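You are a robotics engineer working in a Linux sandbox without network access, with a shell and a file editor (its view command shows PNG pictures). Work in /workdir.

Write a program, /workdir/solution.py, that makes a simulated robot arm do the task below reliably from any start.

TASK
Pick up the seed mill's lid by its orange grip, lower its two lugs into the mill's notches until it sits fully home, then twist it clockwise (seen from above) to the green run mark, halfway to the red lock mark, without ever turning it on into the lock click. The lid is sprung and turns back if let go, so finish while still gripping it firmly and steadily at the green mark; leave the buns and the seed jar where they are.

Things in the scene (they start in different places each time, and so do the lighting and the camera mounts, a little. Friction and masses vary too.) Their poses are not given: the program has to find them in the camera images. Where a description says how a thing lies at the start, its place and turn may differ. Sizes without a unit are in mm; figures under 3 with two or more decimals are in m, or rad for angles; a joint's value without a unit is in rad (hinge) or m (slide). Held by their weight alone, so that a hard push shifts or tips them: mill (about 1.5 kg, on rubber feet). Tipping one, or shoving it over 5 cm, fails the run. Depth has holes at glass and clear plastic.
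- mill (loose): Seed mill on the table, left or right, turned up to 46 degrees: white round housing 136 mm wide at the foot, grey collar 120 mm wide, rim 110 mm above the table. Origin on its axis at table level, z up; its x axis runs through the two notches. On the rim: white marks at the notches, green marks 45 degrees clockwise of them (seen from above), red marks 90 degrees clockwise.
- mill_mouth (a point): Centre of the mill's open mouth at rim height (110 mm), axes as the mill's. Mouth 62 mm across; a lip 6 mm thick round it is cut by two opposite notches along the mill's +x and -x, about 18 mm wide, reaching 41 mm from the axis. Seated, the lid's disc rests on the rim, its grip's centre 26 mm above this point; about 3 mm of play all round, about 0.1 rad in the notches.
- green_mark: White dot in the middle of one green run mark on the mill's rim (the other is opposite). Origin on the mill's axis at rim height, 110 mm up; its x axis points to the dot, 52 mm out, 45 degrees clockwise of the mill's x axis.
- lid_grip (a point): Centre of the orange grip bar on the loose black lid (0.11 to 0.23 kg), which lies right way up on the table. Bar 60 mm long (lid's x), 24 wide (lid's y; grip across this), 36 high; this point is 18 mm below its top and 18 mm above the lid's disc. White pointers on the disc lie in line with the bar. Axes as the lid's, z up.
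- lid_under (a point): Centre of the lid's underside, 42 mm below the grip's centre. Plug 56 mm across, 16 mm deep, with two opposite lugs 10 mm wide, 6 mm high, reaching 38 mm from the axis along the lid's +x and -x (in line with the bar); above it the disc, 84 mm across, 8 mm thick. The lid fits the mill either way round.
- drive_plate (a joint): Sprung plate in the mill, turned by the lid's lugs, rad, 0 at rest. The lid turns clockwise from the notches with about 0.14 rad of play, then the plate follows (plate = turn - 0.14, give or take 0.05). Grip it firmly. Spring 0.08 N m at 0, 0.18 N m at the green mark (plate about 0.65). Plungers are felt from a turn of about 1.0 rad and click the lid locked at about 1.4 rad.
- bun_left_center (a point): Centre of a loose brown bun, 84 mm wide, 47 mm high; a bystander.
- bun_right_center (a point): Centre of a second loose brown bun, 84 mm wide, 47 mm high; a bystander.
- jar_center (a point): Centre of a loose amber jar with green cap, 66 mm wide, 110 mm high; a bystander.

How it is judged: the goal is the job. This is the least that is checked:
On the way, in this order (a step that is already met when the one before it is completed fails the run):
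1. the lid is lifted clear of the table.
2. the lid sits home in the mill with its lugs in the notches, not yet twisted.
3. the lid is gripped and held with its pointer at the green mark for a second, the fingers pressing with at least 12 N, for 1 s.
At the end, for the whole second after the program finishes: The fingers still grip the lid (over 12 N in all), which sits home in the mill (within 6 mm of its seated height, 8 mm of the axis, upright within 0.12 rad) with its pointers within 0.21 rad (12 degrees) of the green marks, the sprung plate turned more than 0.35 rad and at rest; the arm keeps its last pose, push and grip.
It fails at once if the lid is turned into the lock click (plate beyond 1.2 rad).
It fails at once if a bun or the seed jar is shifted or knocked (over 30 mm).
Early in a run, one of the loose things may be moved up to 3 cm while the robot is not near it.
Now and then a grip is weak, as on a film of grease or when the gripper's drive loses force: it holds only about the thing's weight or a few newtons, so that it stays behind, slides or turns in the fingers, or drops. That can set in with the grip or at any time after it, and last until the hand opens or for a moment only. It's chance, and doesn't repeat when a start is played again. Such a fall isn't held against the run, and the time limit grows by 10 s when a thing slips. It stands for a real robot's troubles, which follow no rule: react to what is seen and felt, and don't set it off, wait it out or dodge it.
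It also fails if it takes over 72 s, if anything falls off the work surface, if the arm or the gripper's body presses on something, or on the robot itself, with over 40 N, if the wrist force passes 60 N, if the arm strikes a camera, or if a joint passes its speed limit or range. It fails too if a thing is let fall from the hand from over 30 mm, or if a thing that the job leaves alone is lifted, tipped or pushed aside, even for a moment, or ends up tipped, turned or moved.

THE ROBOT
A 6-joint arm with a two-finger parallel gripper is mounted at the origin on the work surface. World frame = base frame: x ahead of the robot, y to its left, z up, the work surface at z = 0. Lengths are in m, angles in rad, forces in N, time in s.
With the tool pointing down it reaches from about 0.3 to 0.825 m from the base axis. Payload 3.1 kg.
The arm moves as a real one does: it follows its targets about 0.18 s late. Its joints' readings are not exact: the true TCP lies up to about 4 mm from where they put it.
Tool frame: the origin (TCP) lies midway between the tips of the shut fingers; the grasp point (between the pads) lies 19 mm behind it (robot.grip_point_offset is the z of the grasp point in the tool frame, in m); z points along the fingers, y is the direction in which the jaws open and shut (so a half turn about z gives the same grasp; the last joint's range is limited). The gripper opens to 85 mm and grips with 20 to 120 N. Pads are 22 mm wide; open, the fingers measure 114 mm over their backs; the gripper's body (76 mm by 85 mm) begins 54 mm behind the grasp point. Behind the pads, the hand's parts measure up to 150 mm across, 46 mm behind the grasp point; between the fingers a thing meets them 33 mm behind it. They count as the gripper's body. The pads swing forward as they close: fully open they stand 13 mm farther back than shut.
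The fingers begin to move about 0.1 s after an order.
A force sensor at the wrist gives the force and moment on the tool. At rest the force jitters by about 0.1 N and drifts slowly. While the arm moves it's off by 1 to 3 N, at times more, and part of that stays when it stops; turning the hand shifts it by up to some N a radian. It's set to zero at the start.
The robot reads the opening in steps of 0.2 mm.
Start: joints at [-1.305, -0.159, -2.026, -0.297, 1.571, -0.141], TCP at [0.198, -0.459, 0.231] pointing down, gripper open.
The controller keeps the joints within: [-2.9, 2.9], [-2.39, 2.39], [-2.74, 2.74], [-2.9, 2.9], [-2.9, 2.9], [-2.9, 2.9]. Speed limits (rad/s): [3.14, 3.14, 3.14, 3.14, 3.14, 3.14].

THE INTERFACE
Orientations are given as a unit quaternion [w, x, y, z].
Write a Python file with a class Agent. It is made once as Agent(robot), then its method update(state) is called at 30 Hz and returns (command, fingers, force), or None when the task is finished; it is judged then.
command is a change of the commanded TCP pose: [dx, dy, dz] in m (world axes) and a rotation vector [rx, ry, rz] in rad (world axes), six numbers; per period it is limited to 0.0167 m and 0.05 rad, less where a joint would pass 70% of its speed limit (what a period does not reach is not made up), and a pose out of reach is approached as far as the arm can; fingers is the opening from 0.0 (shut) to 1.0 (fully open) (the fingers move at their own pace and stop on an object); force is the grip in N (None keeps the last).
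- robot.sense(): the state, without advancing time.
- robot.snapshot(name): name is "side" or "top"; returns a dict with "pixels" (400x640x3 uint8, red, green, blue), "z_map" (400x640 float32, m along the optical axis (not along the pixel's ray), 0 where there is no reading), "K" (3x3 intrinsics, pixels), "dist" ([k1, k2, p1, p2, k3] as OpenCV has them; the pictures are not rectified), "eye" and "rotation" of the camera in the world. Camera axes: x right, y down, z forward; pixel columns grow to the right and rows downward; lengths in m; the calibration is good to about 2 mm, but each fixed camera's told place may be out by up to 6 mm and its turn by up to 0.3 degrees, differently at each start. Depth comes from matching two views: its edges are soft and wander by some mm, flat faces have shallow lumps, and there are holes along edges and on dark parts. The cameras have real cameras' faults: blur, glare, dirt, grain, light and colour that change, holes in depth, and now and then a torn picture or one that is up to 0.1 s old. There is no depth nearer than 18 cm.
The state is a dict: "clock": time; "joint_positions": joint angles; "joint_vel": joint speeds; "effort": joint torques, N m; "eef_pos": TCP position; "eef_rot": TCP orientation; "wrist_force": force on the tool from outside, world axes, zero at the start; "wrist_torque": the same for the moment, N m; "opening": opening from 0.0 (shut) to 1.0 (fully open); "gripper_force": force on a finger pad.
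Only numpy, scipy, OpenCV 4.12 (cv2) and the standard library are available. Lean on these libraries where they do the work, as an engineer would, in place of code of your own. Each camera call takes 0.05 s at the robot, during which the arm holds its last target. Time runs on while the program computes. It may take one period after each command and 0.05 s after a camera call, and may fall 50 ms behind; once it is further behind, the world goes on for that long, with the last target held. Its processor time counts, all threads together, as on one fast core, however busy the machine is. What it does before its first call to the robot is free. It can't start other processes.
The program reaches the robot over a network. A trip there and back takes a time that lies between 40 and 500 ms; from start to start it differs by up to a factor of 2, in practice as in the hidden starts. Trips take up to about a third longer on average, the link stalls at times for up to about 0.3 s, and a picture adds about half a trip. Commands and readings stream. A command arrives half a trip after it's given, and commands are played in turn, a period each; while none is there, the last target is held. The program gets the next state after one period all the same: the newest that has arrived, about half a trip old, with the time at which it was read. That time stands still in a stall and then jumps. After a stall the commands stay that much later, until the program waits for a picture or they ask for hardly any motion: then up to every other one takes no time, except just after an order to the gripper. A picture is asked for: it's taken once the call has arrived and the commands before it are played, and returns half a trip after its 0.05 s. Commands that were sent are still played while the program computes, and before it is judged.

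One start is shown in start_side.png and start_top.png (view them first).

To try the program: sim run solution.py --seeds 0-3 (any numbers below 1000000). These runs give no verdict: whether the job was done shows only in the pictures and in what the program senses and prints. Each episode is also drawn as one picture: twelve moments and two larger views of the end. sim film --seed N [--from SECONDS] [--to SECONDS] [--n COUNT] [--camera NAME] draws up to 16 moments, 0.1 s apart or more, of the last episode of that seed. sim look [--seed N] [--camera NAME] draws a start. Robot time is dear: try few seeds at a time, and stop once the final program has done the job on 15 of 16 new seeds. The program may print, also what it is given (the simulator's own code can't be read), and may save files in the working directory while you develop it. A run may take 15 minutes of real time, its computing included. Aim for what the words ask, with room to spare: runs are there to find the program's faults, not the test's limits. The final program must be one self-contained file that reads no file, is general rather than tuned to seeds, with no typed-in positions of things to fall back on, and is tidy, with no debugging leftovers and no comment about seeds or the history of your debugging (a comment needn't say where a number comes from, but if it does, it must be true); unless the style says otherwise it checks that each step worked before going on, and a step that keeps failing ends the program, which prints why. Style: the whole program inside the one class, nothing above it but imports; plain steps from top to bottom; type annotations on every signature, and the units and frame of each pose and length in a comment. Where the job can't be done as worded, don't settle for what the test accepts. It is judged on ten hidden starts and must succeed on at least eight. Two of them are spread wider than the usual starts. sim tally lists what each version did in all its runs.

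```bash
cd /workdir; ls -la; sim --help; nproc; python3 -V
```

View /workdir/start_side.png

View /workdir/start_top.png

```text
total 564
drwxr-xr-x  3 agent agent   4096 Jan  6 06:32 .
drwxr-xr-x 23 root  root    4096 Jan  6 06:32 ..
drwxr-xr-x  2 agent agent   4096 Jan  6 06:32 pics
-rw-r--r--  1 agent agent 281196 Jan  1  1970 start_side.png
-rw-r--r--  1 agent agent 279911 Jan  1  1970 start_top.png
usage: sim [-h] {run,look,film,tally} ...

positional arguments:
  {run,look,film,tally}

options:
  -h, --help            show this help message and exit
4
Python 3.13.15
```

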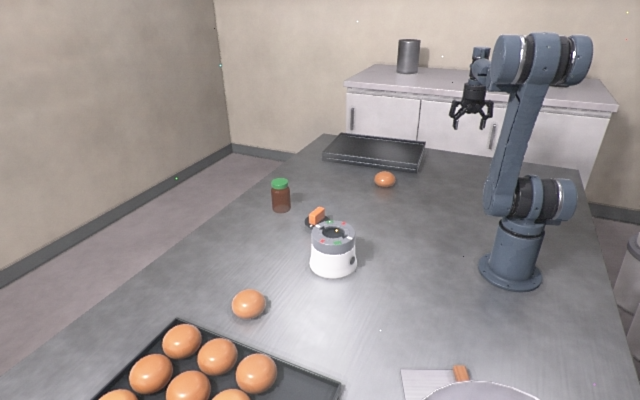

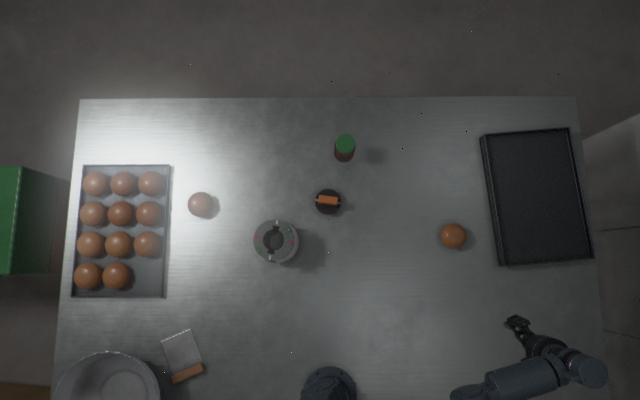

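```bash
cd /workdir; for c in run look film tally; do sim $c --help; done; ls pics; python3 -c "import matplotlib; print('mpl')"
```

```text
usage: sim run [-h] [--seeds SEEDS] [--film] program

positional arguments:
  program

options:
  -h, --help     show this help message and exit
  --seeds SEEDS
  --film
usage: sim look [-h] [--seed SEED] [--camera CAMERA]

options:
  -h, --help       show this help message and exit
  --seed SEED
  --camera CAMERA
usage: sim film [-h] [--seed SEED] [--from START] [--to STOP] [--n N]
                [--camera CAMERA]

options:
  -h, --help       show this help message and exit
  --seed SEED
  --from START
  --to STOP
  --n N
  --camera CAMERA
usage: sim tally [-h] [program]

positional arguments:
  program

options:
  -h, --help  show this help message and exit
Traceback (most recent call last):
  File "<string>", line 1, in <module>
    import matplotlib; print('mpl')
    ^^^^^^^^^^^^^^^^^
ModuleNotFoundError: No module named 'matplotlib'
```

```bash
cd /workdir; mkdir -p data; cat > cap.py <<'E'
import numpy as np, pickle, os, time
class Agent:
    def __init__(s, robot):
        s.r=robot
    def update(s, st):
        out={'top':[], 'side':[]}
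        print(st, [a for a in dir(s.r) if not a.startswith('_')], s.r.grip_point_offset)
        for i in range(4):
            for n in out:
                out[n].append(s.r.snapshot(n))
        print(s.r.sense()['clock'])
        k=len(os.listdir('data'))
        pickle.dump(out,open(f'data/c{k}.pkl','wb'))
        print(k,{a:b for a,b in out['top'][0].items() if a not in('pixels','z_map')})
        print({a:b for a,b in out['side'][0].items() if a not in('pixels','z_map')})
        return None
E
time sim run cap.py --seeds 0-0; ls data pics
```

```text
seed 0: ran (3.63 s)
  peaks (forces smoothed over 0.04 s; joint_speed as a share of its limit): {'wrist_N': 0.07, 'joint_speed': 0.0}
  printed:
    {'clock': 0.0, 'joint_positions': array([-1.30487161, -0.15849412, -2.03290358, -0.28927539,  1.57252087,
           -0.14100602]), 'joint_vel': array([ 0.00167473, -0.00188099, -0.00290356, -0.00114169, -0.00235292,
           -0.00019053]), 'effort': array([ 4.79821918e-02, -2.34372394e+01,  1.82532852e+01, -4.48193453e+00,
           -6.29653890e-03,  2.27460475e-02]), 'eef_pos': array([ 0.19723957, -0.45515554,  0.22604205]), 'eef_rot': array([-0.00538939,  0.83537669, -0.54963046, -0.00480518]), 'wrist_force': array([0., 0., 0.]), 'wrist_torque': array([-7.61587444e-05, -1.07157786e-03,  6.48208594e-04]), 'gripper_force': 0.0, 'opening': 1.001030444964871} ['IKError', 'grip_point_offset', 'sense', 'snapshot'] -0.0187
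    2.2417
    0 {'K': array([[384.21666667,   0.        , 321.66666667],
           [  0.        , 384.09444444, 199.23888889],
           [  0.        ,   0.        ,   1.        ]]), 'dist': array([ 7.630e-03, -4.988e-02, -9.000e-05, -4.700e-04,  3.309e-02]), 'eye': array([ 0.38825292, -0.00259715,  1.21490956]), 'rotation': array([ 0.06185684, -0.70180023,  0.70683276, -0.06354224])}
    {'K': array([[391.42,   0.  , 319.06],
           [  0.  , 390.97, 198.53],
           [  0.  ,   0.  ,   1.  ]]), 'dist': array([-0.05472,  0.0615 ,  0.0004 ,  0.00075, -0.02051]), 'eye': array([0.1116232 , 0.9847197 , 0.67366144]), 'rotation': array([ 0.11037308, -0.19969127,  0.83418237, -0.50207664])}
1 run
data:
c0.pkl

pics:

real	0m27.876s
user	0m0.045s
sys	0m0.010s
```

```bash
cd /workdir; sed -i 's/^ *print(st,.*$//; s/^ *print({a.*$//' cap.py; time sim run cap.py --seeds 1-7 | grep -E "seed|eye"; ls data pics
```

```text
seed 1: ran (3.87 s)
           [  0.        ,   0.        ,   1.        ]]), 'dist': array([ 7.630e-03, -4.988e-02, -9.000e-05, -4.700e-04,  3.309e-02]), 'eye': array([0.3707469 , 0.0079754 , 1.23596896]), 'rotation': array([ 0.06658614, -0.69688097,  0.71114909, -0.06473156])}
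seed 2: ran (3.53 s)
           [  0.        ,   0.        ,   1.        ]]), 'dist': array([ 7.630e-03, -4.988e-02, -9.000e-05, -4.700e-04,  3.309e-02]), 'eye': array([0.38217629, 0.02493071, 1.24127836]), 'rotation': array([-0.05470505,  0.71007146, -0.69816924,  0.07325023])}
seed 3: ran (3.89 s)
           [  0.        ,   0.        ,   1.        ]]), 'dist': array([ 7.630e-03, -4.988e-02, -9.000e-05, -4.700e-04,  3.309e-02]), 'eye': array([0.39520601, 0.00813246, 1.2421887 ]), 'rotation': array([-0.05636486,  0.71302765, -0.69704863,  0.0503765 ])}
seed 4: ran (3.6 s, 0.08 s of it while the program computed)
           [  0.        ,   0.        ,   1.        ]]), 'dist': array([ 7.630e-03, -4.988e-02, -9.000e-05, -4.700e-04,  3.309e-02]), 'eye': array([ 0.37180297, -0.0051275 ,  1.23935782]), 'rotation': array([-0.07131933,  0.70768411, -0.70026437,  0.06104557])}
seed 5: ran (4.18 s)
           [  0.        ,   0.        ,   1.        ]]), 'dist': array([ 7.630e-03, -4.988e-02, -9.000e-05, -4.700e-04,  3.309e-02]), 'eye': array([0.38070018, 0.0198185 , 1.22703068]), 'rotation': array([ 0.0549433 , -0.69925343,  0.70954765, -0.06758699])}
seed 6: ran (3.85 s)
           [  0.        ,   0.        ,   1.        ]]), 'dist': array([ 7.630e-03, -4.988e-02, -9.000e-05, -4.700e-04,  3.309e-02]), 'eye': array([ 0.4078668 , -0.0061793 ,  1.22943957]), 'rotation': array([-0.05616618,  0.70933558, -0.70024386,  0.05785258])}
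seed 7: ran (3.53 s)
           [  0.        ,   0.        ,   1.        ]]), 'dist': array([ 7.630e-03, -4.988e-02, -9.000e-05, -4.700e-04,  3.309e-02]), 'eye': array([ 0.36754318, -0.00145168,  1.21998521]), 'rotation': array([-0.07229408,  0.71379334, -0.69383756,  0.0621456 ])}
data:
c0.pkl
c1.pkl
c2.pkl
c3.pkl
c4.pkl
c5.pkl
c6.pkl
c7.pkl

pics:

real	1m6.106s
user	0m0.052s
sys	0m0.026s
```

```bash
cd /workdir; cat > v1.py <<'E'
import pickle, numpy as np, cv2
D=[pickle.load(open(f'data/c{k}.pkl','rb')) for k in range(8)]
for n in('top','side'):
    im=[d[n][0]['pixels'][:,:,::-1] for d in D]
    cv2.imwrite(f'pics/all_{n}.png',np.vstack([np.hstack(im[i:i+2]) for i in range(0,8,2)]))
E
python3 v1.py
```

View /workdir/pics/all_top.png

View /workdir/pics/all_side.png

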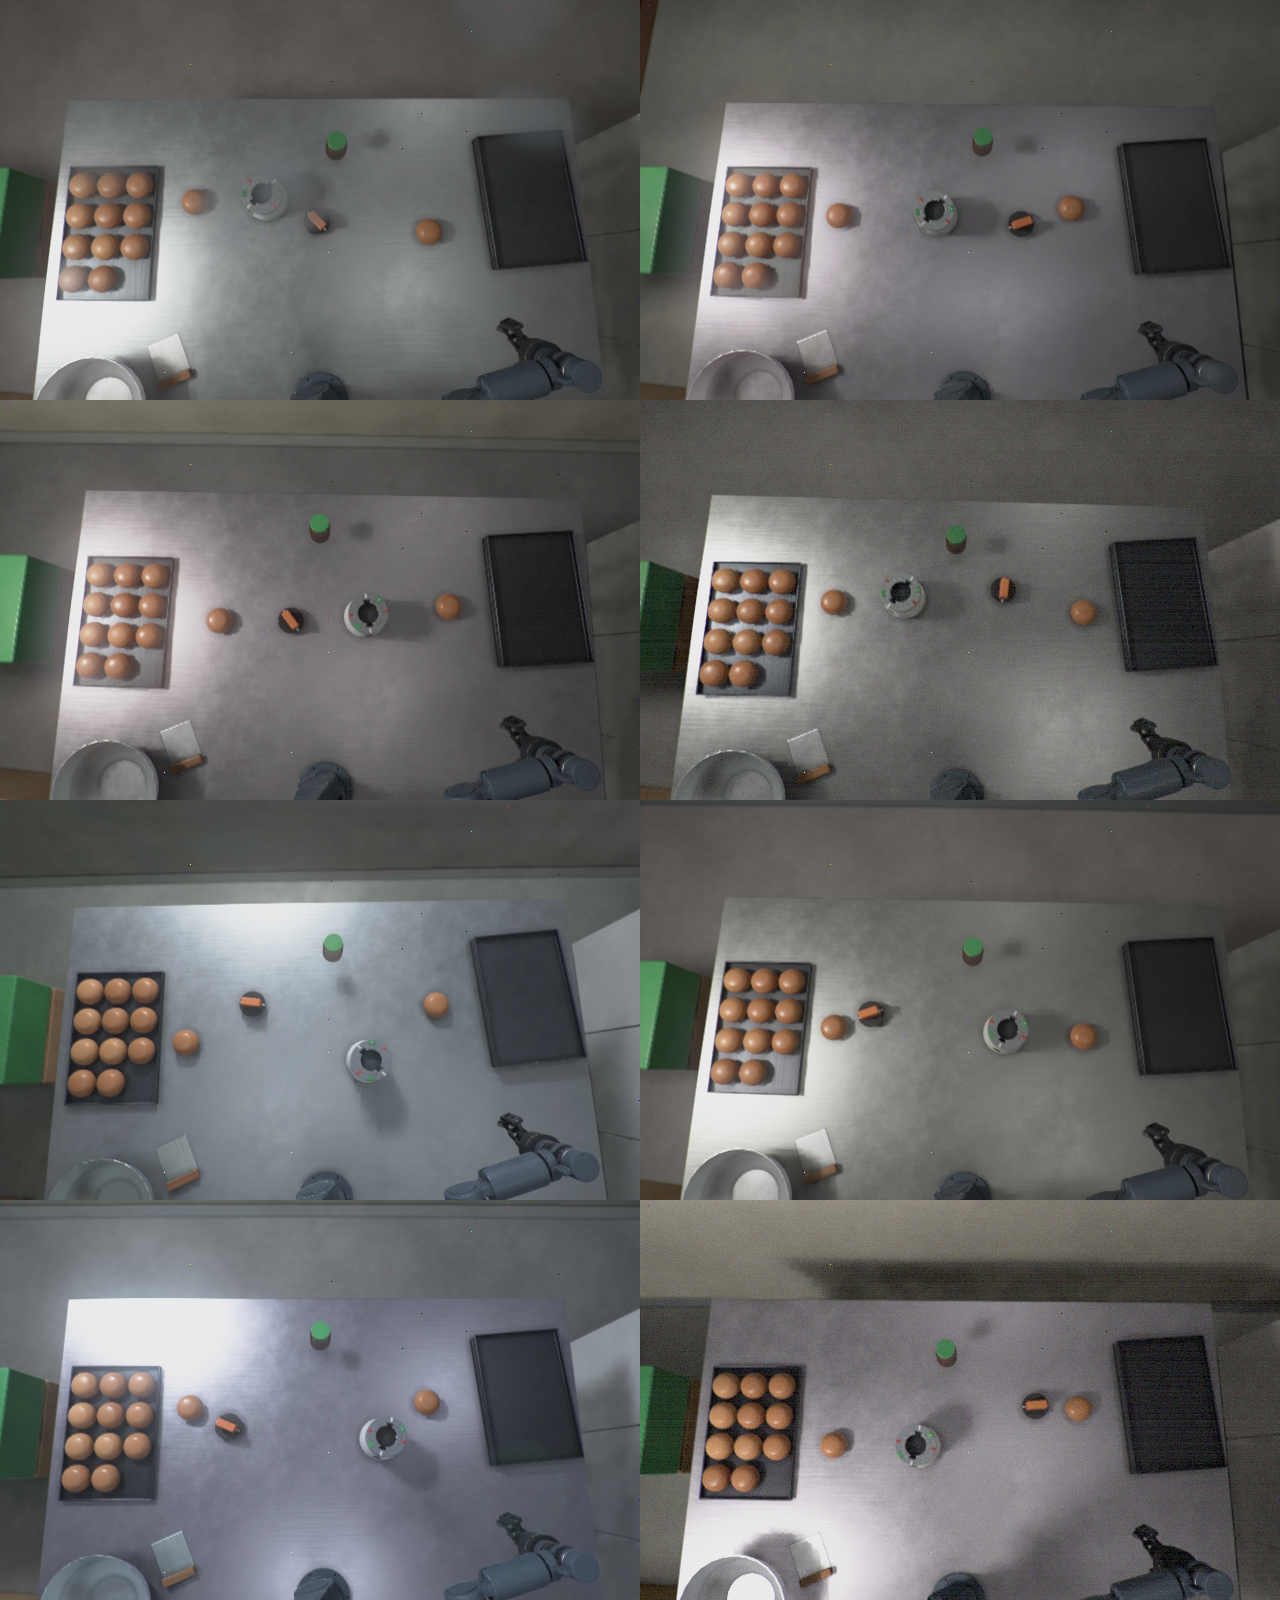

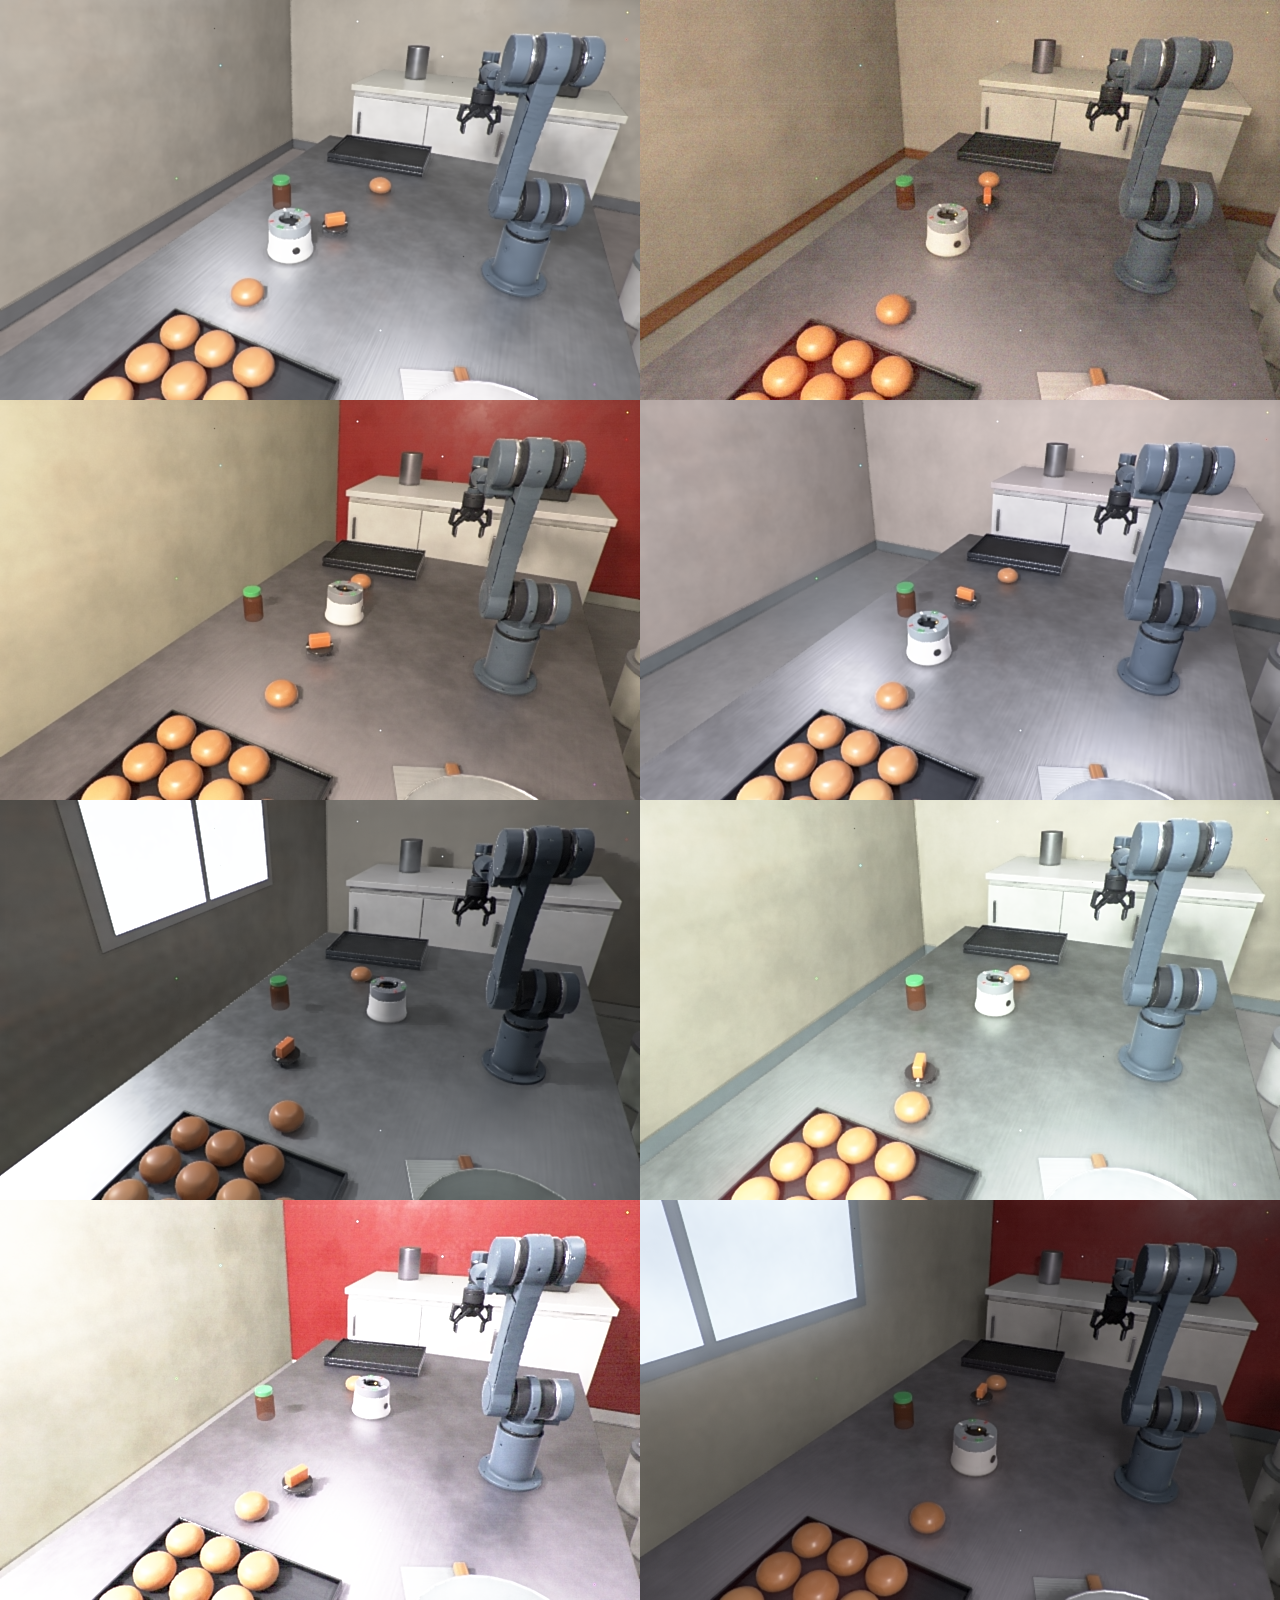

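```bash
cd /workdir; cat > lib.py <<'E'
import pickle, numpy as np, cv2
from scipy.spatial.transform import Rotation as R
def rot(s): return R.from_quat(s['rotation'],scalar_first=True).as_matrix()
def cloud(s,z=None):
    u,v=np.meshgrid(np.arange(640.),np.arange(400.))
    n=cv2.undistortPoints(np.dstack([u,v]).reshape(-1,1,2),s['K'],s['dist']).reshape(400,640,2)
    z=s['z_map'] if z is None else z
    P=np.dstack([n*z[...,None],z])@rot(s).T+s['eye']
    P[z==0]=np.nan
    return P
def proj(s,P):
    c=(P.reshape(-1,3)-s['eye'])@rot(s)
    return cv2.projectPoints(c,np.zeros(3),np.zeros(3),s['K'],s['dist'])[0].reshape(P.shape[:-1]+(2,)).astype(np.float32)
def ortho(s,img,c,z,h=0.08,n=240):
    g=np.linspace(h,-h,n); X,Y=np.meshgrid(g+c[0],g+c[1],indexing='ij')
    uv=proj(s,np.dstack([X,Y,np.full_like(X,z)]))
    return cv2.remap(img,uv,None,cv2.INTER_CUBIC if img.ndim==3 else cv2.INTER_NEAREST)
E
cat > v2.py <<'E'
from lib import *
D=[pickle.load(open(f'data/c{k}.pkl','rb')) for k in range(8)]
mill=[(262,193),(294,210),(368,213),(263,193),(371,259),(367,229),(386,236),(276,245)]
lid=[(317,220),(381,223),(290,220),(364,188),(251,202),(230,212),(227,226),(395,205)]
rows=[]
def hit(s,uv,z):
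    n=cv2.undistortPoints(np.array([[uv]],float),s['K'],s['dist']).ravel(); d=rot(s)@np.r_[n,1]; return s['eye']+d*(z-s['eye'][2])/d[2]
col=lambda h,m:cv2.applyColorMap(np.clip(np.nan_to_num(h,nan=-1)/m*230+25,0,255).astype(np.uint8),cv2.COLORMAP_TURBO)
for d,m,l in zip(D,mill,lid):
    s=d['top'][0]; t=d['side'][0]
    img=np.mean([x['pixels'] for x in d['top']],0).astype(np.uint8)[:,:,::-1].copy()
    im2=np.mean([x['pixels'] for x in d['side']],0).astype(np.uint8)[:,:,::-1].copy()
    P=cloud(s);H=P[...,2].astype(np.float32)
    M=hit(s,m,.11);L=hit(s,l,.06)
    w=(abs(P[...,0]-.5)<.25)&(abs(P[...,1])<.4)&(abs(H)<.02)
    A=np.c_[P[w][:,0]-.5,P[w][:,1],np.ones(w.sum())];c=np.linalg.lstsq(A,H[w])[0]
    print(M.round(3),L.round(3),c.round(4),np.std(A@c-H[w]).round(4))
    rows.append(np.hstack([ortho(s,img,M,.11,n=200),ortho(s,s['pixels'][:,:,::-1].copy(),M,.11,n=200),col(ortho(s,H,M,.11,n=200),.12),ortho(t,im2,M,.11,n=200),ortho(s,img,L,.06,n=200),col(ortho(s,H,L,.06,n=200),.07),ortho(t,im2,L,.06,n=200)]))
cv2.imwrite('pics/o.png',np.vstack(rows))
E
python3 v2.py
```

View /workdir/pics/o.png

```text
[0.606 0.169 0.11 ] [0.532 0.008 0.06 ] [0.0004 0.0016 0.0026] 0.0037
[0.553 0.095 0.11 ] [ 0.523 -0.17   0.06 ] [-0.0013 -0.0011 -0.0078] 0.0046
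[ 0.529 -0.118  0.11 ] [0.508 0.117 0.06 ] [-0.0008 -0.0036  0.0014] 0.0039
[0.605 0.172 0.11 ] [ 0.638 -0.138  0.06 ] [0.0024 0.0003 0.0056] 0.0037
[ 0.404 -0.131  0.11 ] [0.588 0.229 0.06 ] [ 0.0001  0.0052 -0.0081] 0.0044
[ 0.497 -0.116  0.11 ] [0.543 0.298 0.06 ] [ 0.0043 -0.0011  0.0003] 0.0038
[ 0.465 -0.187  0.11 ] [0.506 0.286 0.06 ] [0.0014 0.0005 0.0011] 0.0037
[0.454 0.123 0.11 ] [ 0.583 -0.234  0.06 ] [ 0.0015 -0.0043  0.0053] 0.0036
```

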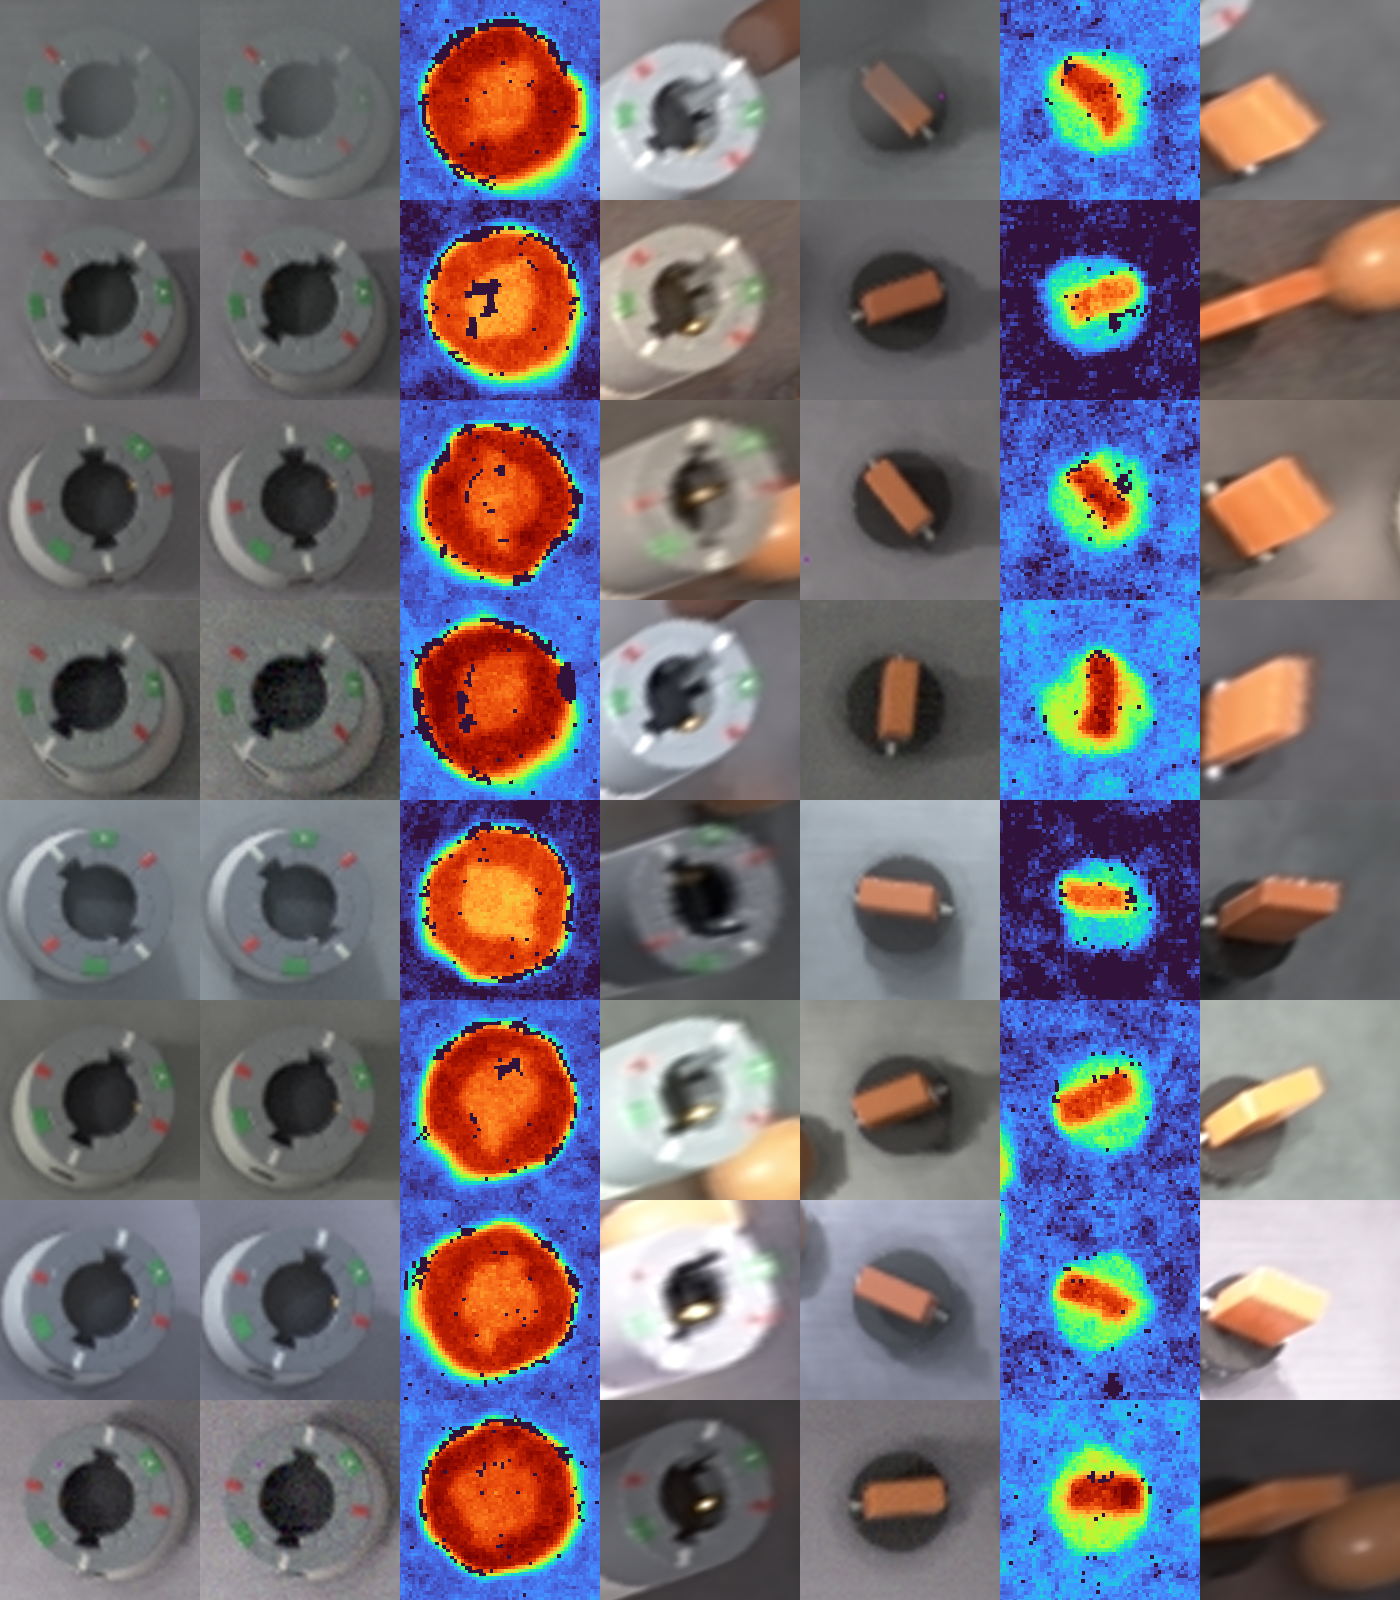

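```bash
cd /workdir; cat > vis.py <<'E'
import cv2
import numpy as np
from scipy import ndimage, optimize
from scipy.spatial.transform import Rotation

class V:
    RIM_Z=0.110
    def project(self, shot, points):
        local = Rotation.from_quat(shot["rotation"], scalar_first=True).inv().apply(points.reshape(-1, 3) - shot["eye"])
        uv = cv2.projectPoints(local, np.zeros(3), np.zeros(3), shot["K"], shot["dist"])[0]
        return uv.reshape(points.shape[:-1] + (2,))
    def rays(self, shot, uv):
        flat = cv2.undistortPoints(uv.reshape(-1, 1, 2).astype(float), shot["K"], shot["dist"])[:, 0]
        return Rotation.from_quat(shot["rotation"], scalar_first=True).apply(np.c_[flat, np.ones(len(flat))])
    def cloud(self, shot):
        v,u=np.nonzero(shot["z_map"])
        P=shot["eye"]+self.rays(shot,np.c_[u,v])*shot["z_map"][v,u,None]
        keep=(np.hypot(P[:,0],P[:,1])<0.85)&(P[:,0]>0.2)&(abs(P[:,1])<0.5)&(P[:,2]>-0.03)
        P=P[keep]; P[:,2]-=np.median(P[:,2])
        return P, shot["pixels"][v[keep],u[keep]].astype(float)
    def grid(self,P):
        cells=np.zeros((180,260),np.float32)
        cells[((P[:,0]-.15)/.004).astype(int),((P[:,1]+.52)/.004).astype(int)]=1
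        return cells
    def peak(self,score):
        i,j=np.unravel_index(score.argmax(),score.shape); return np.array([.152+i*.004,-.518+j*.004]),score.max()
    def ring(self,a,b):
        r=np.hypot(*np.mgrid[-25:26,-25:26])*.004; k=((r>=a)&(r<b)).astype(np.float32); return k/k.sum()
    def box(self,x0,x1,w,z0,z1):
        return np.array([[x,y,z] for x in(x0,x1) for y in(-w/2,w/2) for z in(z0,z1)])
    def disc(self,r,*zs):
        a=np.linspace(0,2*np.pi,24,endpoint=False)
        return np.vstack([np.c_[r*np.cos(a),r*np.sin(a),np.full(24,z)] for z in zs])
    def cover(self,shot,pts,uv,blur=0.45):
        p=self.project(shot,pts); h=p[cv2.convexHull(p.astype(np.float32),returnPoints=False)[:,0]]
        e=np.roll(h,-1,0)-h; n=np.c_[e[:,1],-e[:,0]]/(np.linalg.norm(e,axis=1)[:,None]+1e-9)
        d=uv@n.T-(h*n).sum(1)
        if len(h)<=8: return np.prod(0.5-0.5*np.tanh(d/blur/2),1)
        return 0.5-0.5*np.tanh(d.max(1)/blur/2)
    def place(self,pts,pose):
        return Rotation.from_euler('z',pose[3]).apply(pts)+pose[:3]
    def fit(self,shot,parts,pose,region,dbg=None):
        hull=cv2.convexHull(np.round(self.project(shot,self.place(region,pose))).astype(np.int32))
        v,u=np.nonzero(cv2.fillConvexPoly(np.zeros((400,640),np.uint8),hull,1)); uv=np.c_[u,v].astype(float)
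        seen=shot["pixels"][v,u].astype(float)
        def res(q):
            p=pose+np.array([q[0]*1e-3,q[1]*1e-3,0,q[2]*.03])
            free=np.ones(len(uv)); cols=[]
            for part in parts:
                c=self.cover(shot,self.place(part,p),uv); cols.append(free*c); free=free*(1-c)
            A=np.c_[np.array(cols).T,free,(uv-uv.mean(0))/20]
            col=np.linalg.solve(A.T@A+1e-3*np.eye(A.shape[1]),A.T@seen)
            res.model=A@col
            return (res.model-seen).ravel()
        r=optimize.least_squares(res,np.zeros(3),loss='soft_l1',f_scale=6,xtol=1e-2,ftol=1e-4,max_nfev=15)
        q=r.x
        if dbg is not None:
            im=shot['pixels'].copy(); im[v,u]=np.clip(res.model,0,255); dbg.append(im)
        return pose+np.array([q[0]*1e-3,q[1]*1e-3,0,q[2]*.03]),1-np.mean(r.fun**2)/seen.var(0).mean()
    def find_mill(self,shot,dbg=None):
        P,C=self.cloud(shot)
        g=self.grid(P[abs(P[:,2]-.105)<.025])
        xy,sc=self.peak(cv2.filter2D(g,-1,self.ring(.035,.058)-self.ring(.07,.09)))
        img=cv2.GaussianBlur(shot['pixels'].astype(np.float32),(0,0),0.7)
        off=np.mgrid[-6:7,-6:7].reshape(2,-1).T*.002+xy
        a=np.radians(np.arange(0,360,5))
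        pts=np.dstack([off[:,:1]+.052*np.cos(a),off[:,1:]+.052*np.sin(a),np.full((len(off),72),.11)])
        s=cv2.remap(img,self.project(shot,pts).astype(np.float32),None,cv2.INTER_LINEAR)
        s=s-np.median(s,1,keepdims=True); s=s[:,:36]+s[:,36:]
        rg=s[...,0]-s[...,1]; w=s.min(2)
        score=0.5*w+np.roll(rg,18,1)-sum(np.roll(rg,k,1) for k in(8,9,10))/3
        i,j=np.unravel_index(score.argmax(),score.shape)
        pose=np.r_[off[i],.11,(a[j]+np.pi/2)%np.pi-np.pi/2]
        parts=[]
        for h in(0,np.pi):
            for t,wd in((0,.005),(-np.pi/4,.019),(-np.pi/2,.006)):
                parts.append(self.place(self.box(.045,.059,wd,0,0),np.array([0,0,0,h+t])))
        parts+=[self.disc(.031,0),self.box(-.041,.041,.018,0,0)]
        p,q=self.fit(shot,parts,pose,self.disc(.059,0),dbg)
        return p,q,sc,score.max(),pose
    def find_lid(self,shot,dbg=None):
        P,C=self.cloud(shot)
        orange=(C[:,0]-C[:,2]>0.15*C[:,0]+5)&(C[:,0]>1.15*C[:,1])&(P[:,2]>.02)
        g=self.grid(P[orange]); raised=self.grid(P[(P[:,2]>.012)&~orange])
        xy,sc=self.peak(cv2.filter2D(g,-1,self.ring(0,.016)-self.ring(.02,.042))+cv2.filter2D(raised,-1,self.ring(.02,.04))*.5)
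        near=P[orange&(np.linalg.norm(P[:,:2]-xy,axis=1)<.04)]
        ax=np.linalg.eigh(np.cov(near[:,:2].T))[1][:,1]
        pose=np.r_[near[:,:2].mean(0),.042,np.arctan(ax[1]/ax[0])]
        parts=[self.box(-.03,.03,.024,.018,.018),self.box(-.03,.03,.024,-.018,.018),self.box(-.041,.041,.004,-.018,-.017),self.disc(.042,-.018,-.026)]
        p,q=self.fit(shot,parts,pose,self.disc(.048,-.018,.018),dbg)
        return p,q,sc,np.median(near[:,2]),pose
E
cat > v3.py <<'E'
from lib import *; from vis import V; import time
np.set_printoptions(precision=4,suppress=True,linewidth=200)
D=[pickle.load(open(f'data/c{k}.pkl','rb')) for k in range(8)]
v=V(); rows=[]
for d in D:
    row=[]
    for f,z in((v.find_mill,.11),(v.find_lid,.06)):
        dbg=[];t=time.process_time();o=[f(s,dbg) for s in d['top']];t=time.process_time()-t
        ps=np.array([x[0] for x in o]);print(f.__name__,ps.mean(0),ps.std(0)*1e3,np.array(o[0][1:4]),(o[0][4]-o[0][0])*1e3,round(t/4,2))
        s=d['top'][0];row+=[ortho(s,i[:,:,::-1].copy(),ps[0],z,n=160) for i in(s['pixels'],dbg[0])]
    rows.append(np.hstack(row))
cv2.imwrite('pics/o.png',np.hstack([np.vstack(rows[:4]),np.vstack(rows[4:])]))
E
OMP_NUM_THREADS=1 python3 v3.py
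```

View /workdir/pics/o.png

```text
find_mill [ 0.6059  0.171   0.11   -0.7797] [0.0071 0.0061 0.     0.3174] [  0.8539   0.9646 140.2662] [ 0.1208 -1.0424  0.     -6.1622] 0.52
find_lid [0.5329 0.0106 0.042  0.7887] [0.0533 0.011  0.     0.7606] [0.7788 1.1535 0.0527] [ -3.5638  -4.0329   0.     -21.9252] 0.22
find_mill [ 0.5532  0.0953  0.11   -0.6758] [0.0328 0.0047 0.     0.1292] [  0.9456   0.9528 204.1255] [  0.7603   0.7149   0.     -22.487 ] 0.25
find_lid [ 0.5262 -0.1734  0.042  -1.2424] [0.0176 0.0551 0.     0.6815] [0.9158 1.034  0.0527] [-0.9974  5.3106  0.      1.5451] 0.24
find_mill [ 0.5303 -0.1172  0.11    0.1343] [0.0069 0.0108 0.     0.5345] [  0.9311   0.9481 210.3748] [-0.3198 -0.7774  0.     41.075 ] 0.29
find_lid [0.5108 0.1182 0.042  0.668 ] [0.0077 0.0076 0.     0.4229] [0.945  1.0138 0.0501] [-1.1445 -0.82    0.     95.95  ] 0.18
find_mill [ 0.6105  0.1812  0.11   -0.6547] [0.0439 0.0169 0.     0.5542] [  0.9464   0.9222 193.1554] [ 1.4694  0.7829  0.     43.6253] 0.24
find_lid [ 0.6407 -0.1376  0.042  -0.0806] [0.1619 0.0244 0.     1.9219] [0.9328 1.0019 0.0507] [-2.7976  0.8099  0.      6.3465] 0.19
find_mill [ 0.4022 -0.1296  0.11    0.72  ] [0.0088 0.0043 0.     0.1988] [  0.894    0.967  255.6072] [ -0.2563  -0.382    0.     -21.7145] 0.2
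find_lid [0.5908 0.2322 0.042  1.4547] [0.0391 0.0173 0.     1.1227] [0.9639 1.1079 0.0506] [  1.8969   1.0083   0.     -78.1867] 0.21
find_mill [ 0.498  -0.1165  0.11   -0.4367] [0.0106 0.0084 0.     0.1769] [  0.9341   0.9748 250.6403] [ 0.0396 -1.4939  0.      0.3963] 0.27
find_lid [ 0.5446  0.3046  0.042  -1.206 ] [0.0076 0.0691 0.     0.6869] [0.9113 0.98   0.0523] [  0.1274  -3.3809   0.     -16.2506] 0.27
find_mill [ 0.4659 -0.1871  0.11   -0.3457] [0.0045 0.0073 0.     0.1847] [  0.9296   0.9717 281.58  ] [ 0.0896 -0.8712  0.     -3.5773] 0.2
find_lid [0.5113 0.291  0.042  1.169 ] [0.0089 0.0217 0.     0.0793] [0.9392 1.1083 0.0523] [ -1.2433  -1.6706   0.     -13.702 ] 0.19
find_mill [ 0.4551  0.1255  0.11   -0.1977] [0.0305 0.0163 0.     0.5217] [  0.929    0.9906 262.7823] [ 0.8841  0.4823  0.     22.5556] 0.2
find_lid [ 0.5865 -0.2401  0.042  -1.5032] [0.04   0.0701 0.     1.9003] [0.929  1.0279 0.0545] [ -1.9204   7.616    0.     -57.7498] 0.29
```

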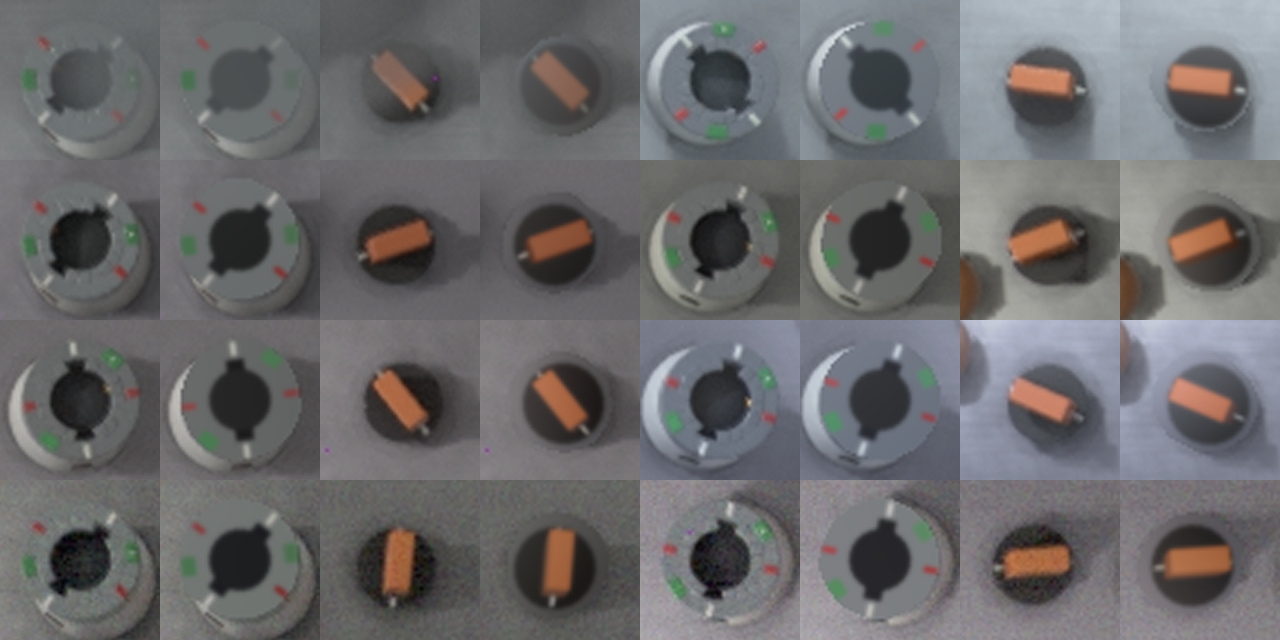

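```bash
cd /workdir; (cat vis.py; cat <<'E'
import pickle,os
class Agent(V):
    def __init__(s,robot):
        s.robot=robot; s.gen=s.run(); s.log=[]; s.f=1.0; s.F=60; s.shots=[]
    def update(s,st):
        s.st=st
        if not hasattr(s,'p'):
            s.p=st['eef_pos'].copy(); s.R=Rotation.from_quat(st['eef_rot'],scalar_first=True)
        c=next(s.gen,None)
        s.log.append((dict(st),s.p.copy(),s.R.as_quat(scalar_first=True),s.f))
        if c is None:
            pickle.dump((s.log,s.shots),open(f'data/e{len(os.listdir("data"))}.pkl','wb')); return None
        return c,s.f,s.F
    def down(s,yaw): return Rotation.from_euler('xz',[np.pi,yaw])
    def move(s,p,R,v=.3,w=1.):
        d=np.array(p)-s.p; r=(R*s.R.inv()).as_rotvec()
        n=int(max(np.linalg.norm(d)/v,np.linalg.norm(r)/w,.2)*1.5*30)
        t=np.linspace(0,1,n+1)
        for k in np.diff(3*t**2-2*t**3):
            s.p=s.p+d*k; s.R=Rotation.from_rotvec(r*k)*s.R
            yield np.r_[d*k,r*k]
    def wait(s,t):
        for _ in range(int(t*30)): yield np.zeros(6)
    def snap(s,tag):
        yield from s.wait(.8)
        s.shots.append((tag,s.robot.snapshot('top'),s.robot.snapshot('side'),dict(s.st)))
        print(tag,round(s.st['clock'],2),(s.st['eef_pos']-s.p).round(4),(Rotation.from_quat(s.st['eef_rot'],scalar_first=True)*s.R.inv()).as_rotvec().round(4),s.st['wrist_force'].round(2),s.st['wrist_torque'].round(3),round(s.st['opening'],3),s.st['gripper_force'],s.st['joint_positions'].round(2))
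    def run(s):
        sh=s.robot.snapshot('top'); m=s.find_mill(sh)[0]; l=s.find_lid(sh)[0]; print(m,l)
        s.shots.append(('start',sh,s.robot.snapshot('side'),dict(s.st),m,l))
        s.f=.7
        yield from s.move([*l[:2],.2],s.down(l[3]))
        yield from s.snap('above')
        yield from s.move([*l[:2],.032],s.R,.15)
        yield from s.snap('down')
        s.f=0
        yield from s.snap('grip')
        yield from s.move([*l[:2],.18],s.R,.15)
        yield from s.snap('lifted')
        yield from s.move([*m[:2],.18],s.down(m[3]))
        yield from s.snap('hover')
        for a in(.6,1.1):
            yield from s.move([*m[:2],.22],Rotation.from_euler('y',-a)*s.down(m[3]))
            yield from s.snap(f'tilt{a}')
        yield from s.move([*m[:2],.18],s.down(m[3]))
        yield from s.move([*m[:2],.155],s.R)
        yield from s.snap('low')
        f0=s.st['wrist_force'].copy()
        while s.p[2]>.118 and np.linalg.norm(s.st['wrist_force']-f0)<5:
            s.p=s.p-[0,0,.0002]; yield np.array([0,0,-.0002,0,0,0])
        yield from s.snap('contact')
        yield from s.wait(.5)
E
) > exp1.py; sim run exp1.py --seeds 2; ls data pics
```

```text
seed 2: ran (29.14 s, 0.58 s of it while the program computed)
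  peaks (forces smoothed over 0.04 s; joint_speed as a share of its limit): {'wrist_N': 12.77, 'joint_speed': 0.58}
  printed:
    [ 0.6105306   0.18121711  0.11       -0.65449051] [ 0.6408474  -0.13761283  0.042      -0.0808928 ]
    above 4.62 [ 0.0007 -0.0038  0.0053] [-0.0044 -0.0139  0.0001] [0.04 0.43 0.3 ] [-0.007  0.013 -0.001] 0.699 0.0 [-0.32  0.32 -1.59 -0.36  1.57 -0.24]
    down 7.64 [ 0.0007 -0.0039  0.0054] [-0.0049 -0.0138  0.0001] [-0.03  0.54  0.17] [-0.011 -0.001 -0.003] 0.699 0.0 [-0.32  0.59 -1.76 -0.79  1.57 -0.24]
    grip 8.98 [ 0.0009 -0.0037  0.0055] [-0.0044 -0.0147  0.0001] [0.31 0.68 1.04] [ 0.079 -0.04   0.003] 0.265 63.67630362510681 [-0.32  0.59 -1.76 -0.79  1.57 -0.24]
    lifted 11.84 [ 0.0005 -0.004   0.005 ] [-0.0052 -0.013  -0.0001] [ 0.03  0.4  -1.76] [ 0.     0.004 -0.007] 0.265 63.32423686981201 [-0.32  0.34 -1.63 -0.41  1.57 -0.24]
    hover 14.81 [ 0.0006 -0.0042  0.0054] [-0.0111 -0.009  -0.0002] [ 0.07  0.2  -1.73] [ 0.013 -0.017  0.006] 0.265 63.22960138320923 [ 0.18  0.29 -1.69 -0.42  1.56  0.83]
    tilt0.6 17.09 [ 0.001  -0.0042  0.0057] [-0.0088 -0.0092 -0.0074] [-0.15  0.21 -1.35] [ 0.001  0.587 -0.022] 0.265 63.3246910572052 [ 0.22  0.27 -2.12 -1.41  1.43  0.84]
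    tilt1.1 19.2 [ 0.0004 -0.0041  0.0052] [-0.0052 -0.0083 -0.0103] [-0.68  0.19 -1.24] [-0.008  0.933 -0.011] 0.265 63.398451805114746 [ 0.26  0.74 -2.08 -2.35  1.33  0.77]
    low 22.51 [ 0.0008 -0.004   0.0056] [-0.0115 -0.0092 -0.0002] [-0.02  0.15 -1.36] [-0.007  0.017 -0.004] 0.265 63.283149003982544 [ 0.18  0.32 -1.73 -0.48  1.56  0.83]
    contact 26.62 [ 0.0023 -0.0037  0.0092] [-0.0172 -0.0181  0.0025] [-3.99 -1.24 12.09] [-0.337  1.106 -0.022] 0.265 65.08801460266113 [ 0.18  0.34 -1.74 -0.53  1.55  0.83]
seed 2 drawn, picture: /workdir/pics/film_9_2.png
1 run
data:
c0.pkl
c1.pkl
c2.pkl
c3.pkl
c4.pkl
c5.pkl
c6.pkl
c7.pkl
e8.pkl

pics:
all_side.png
all_top.png
film_9_2.png
o.png
```

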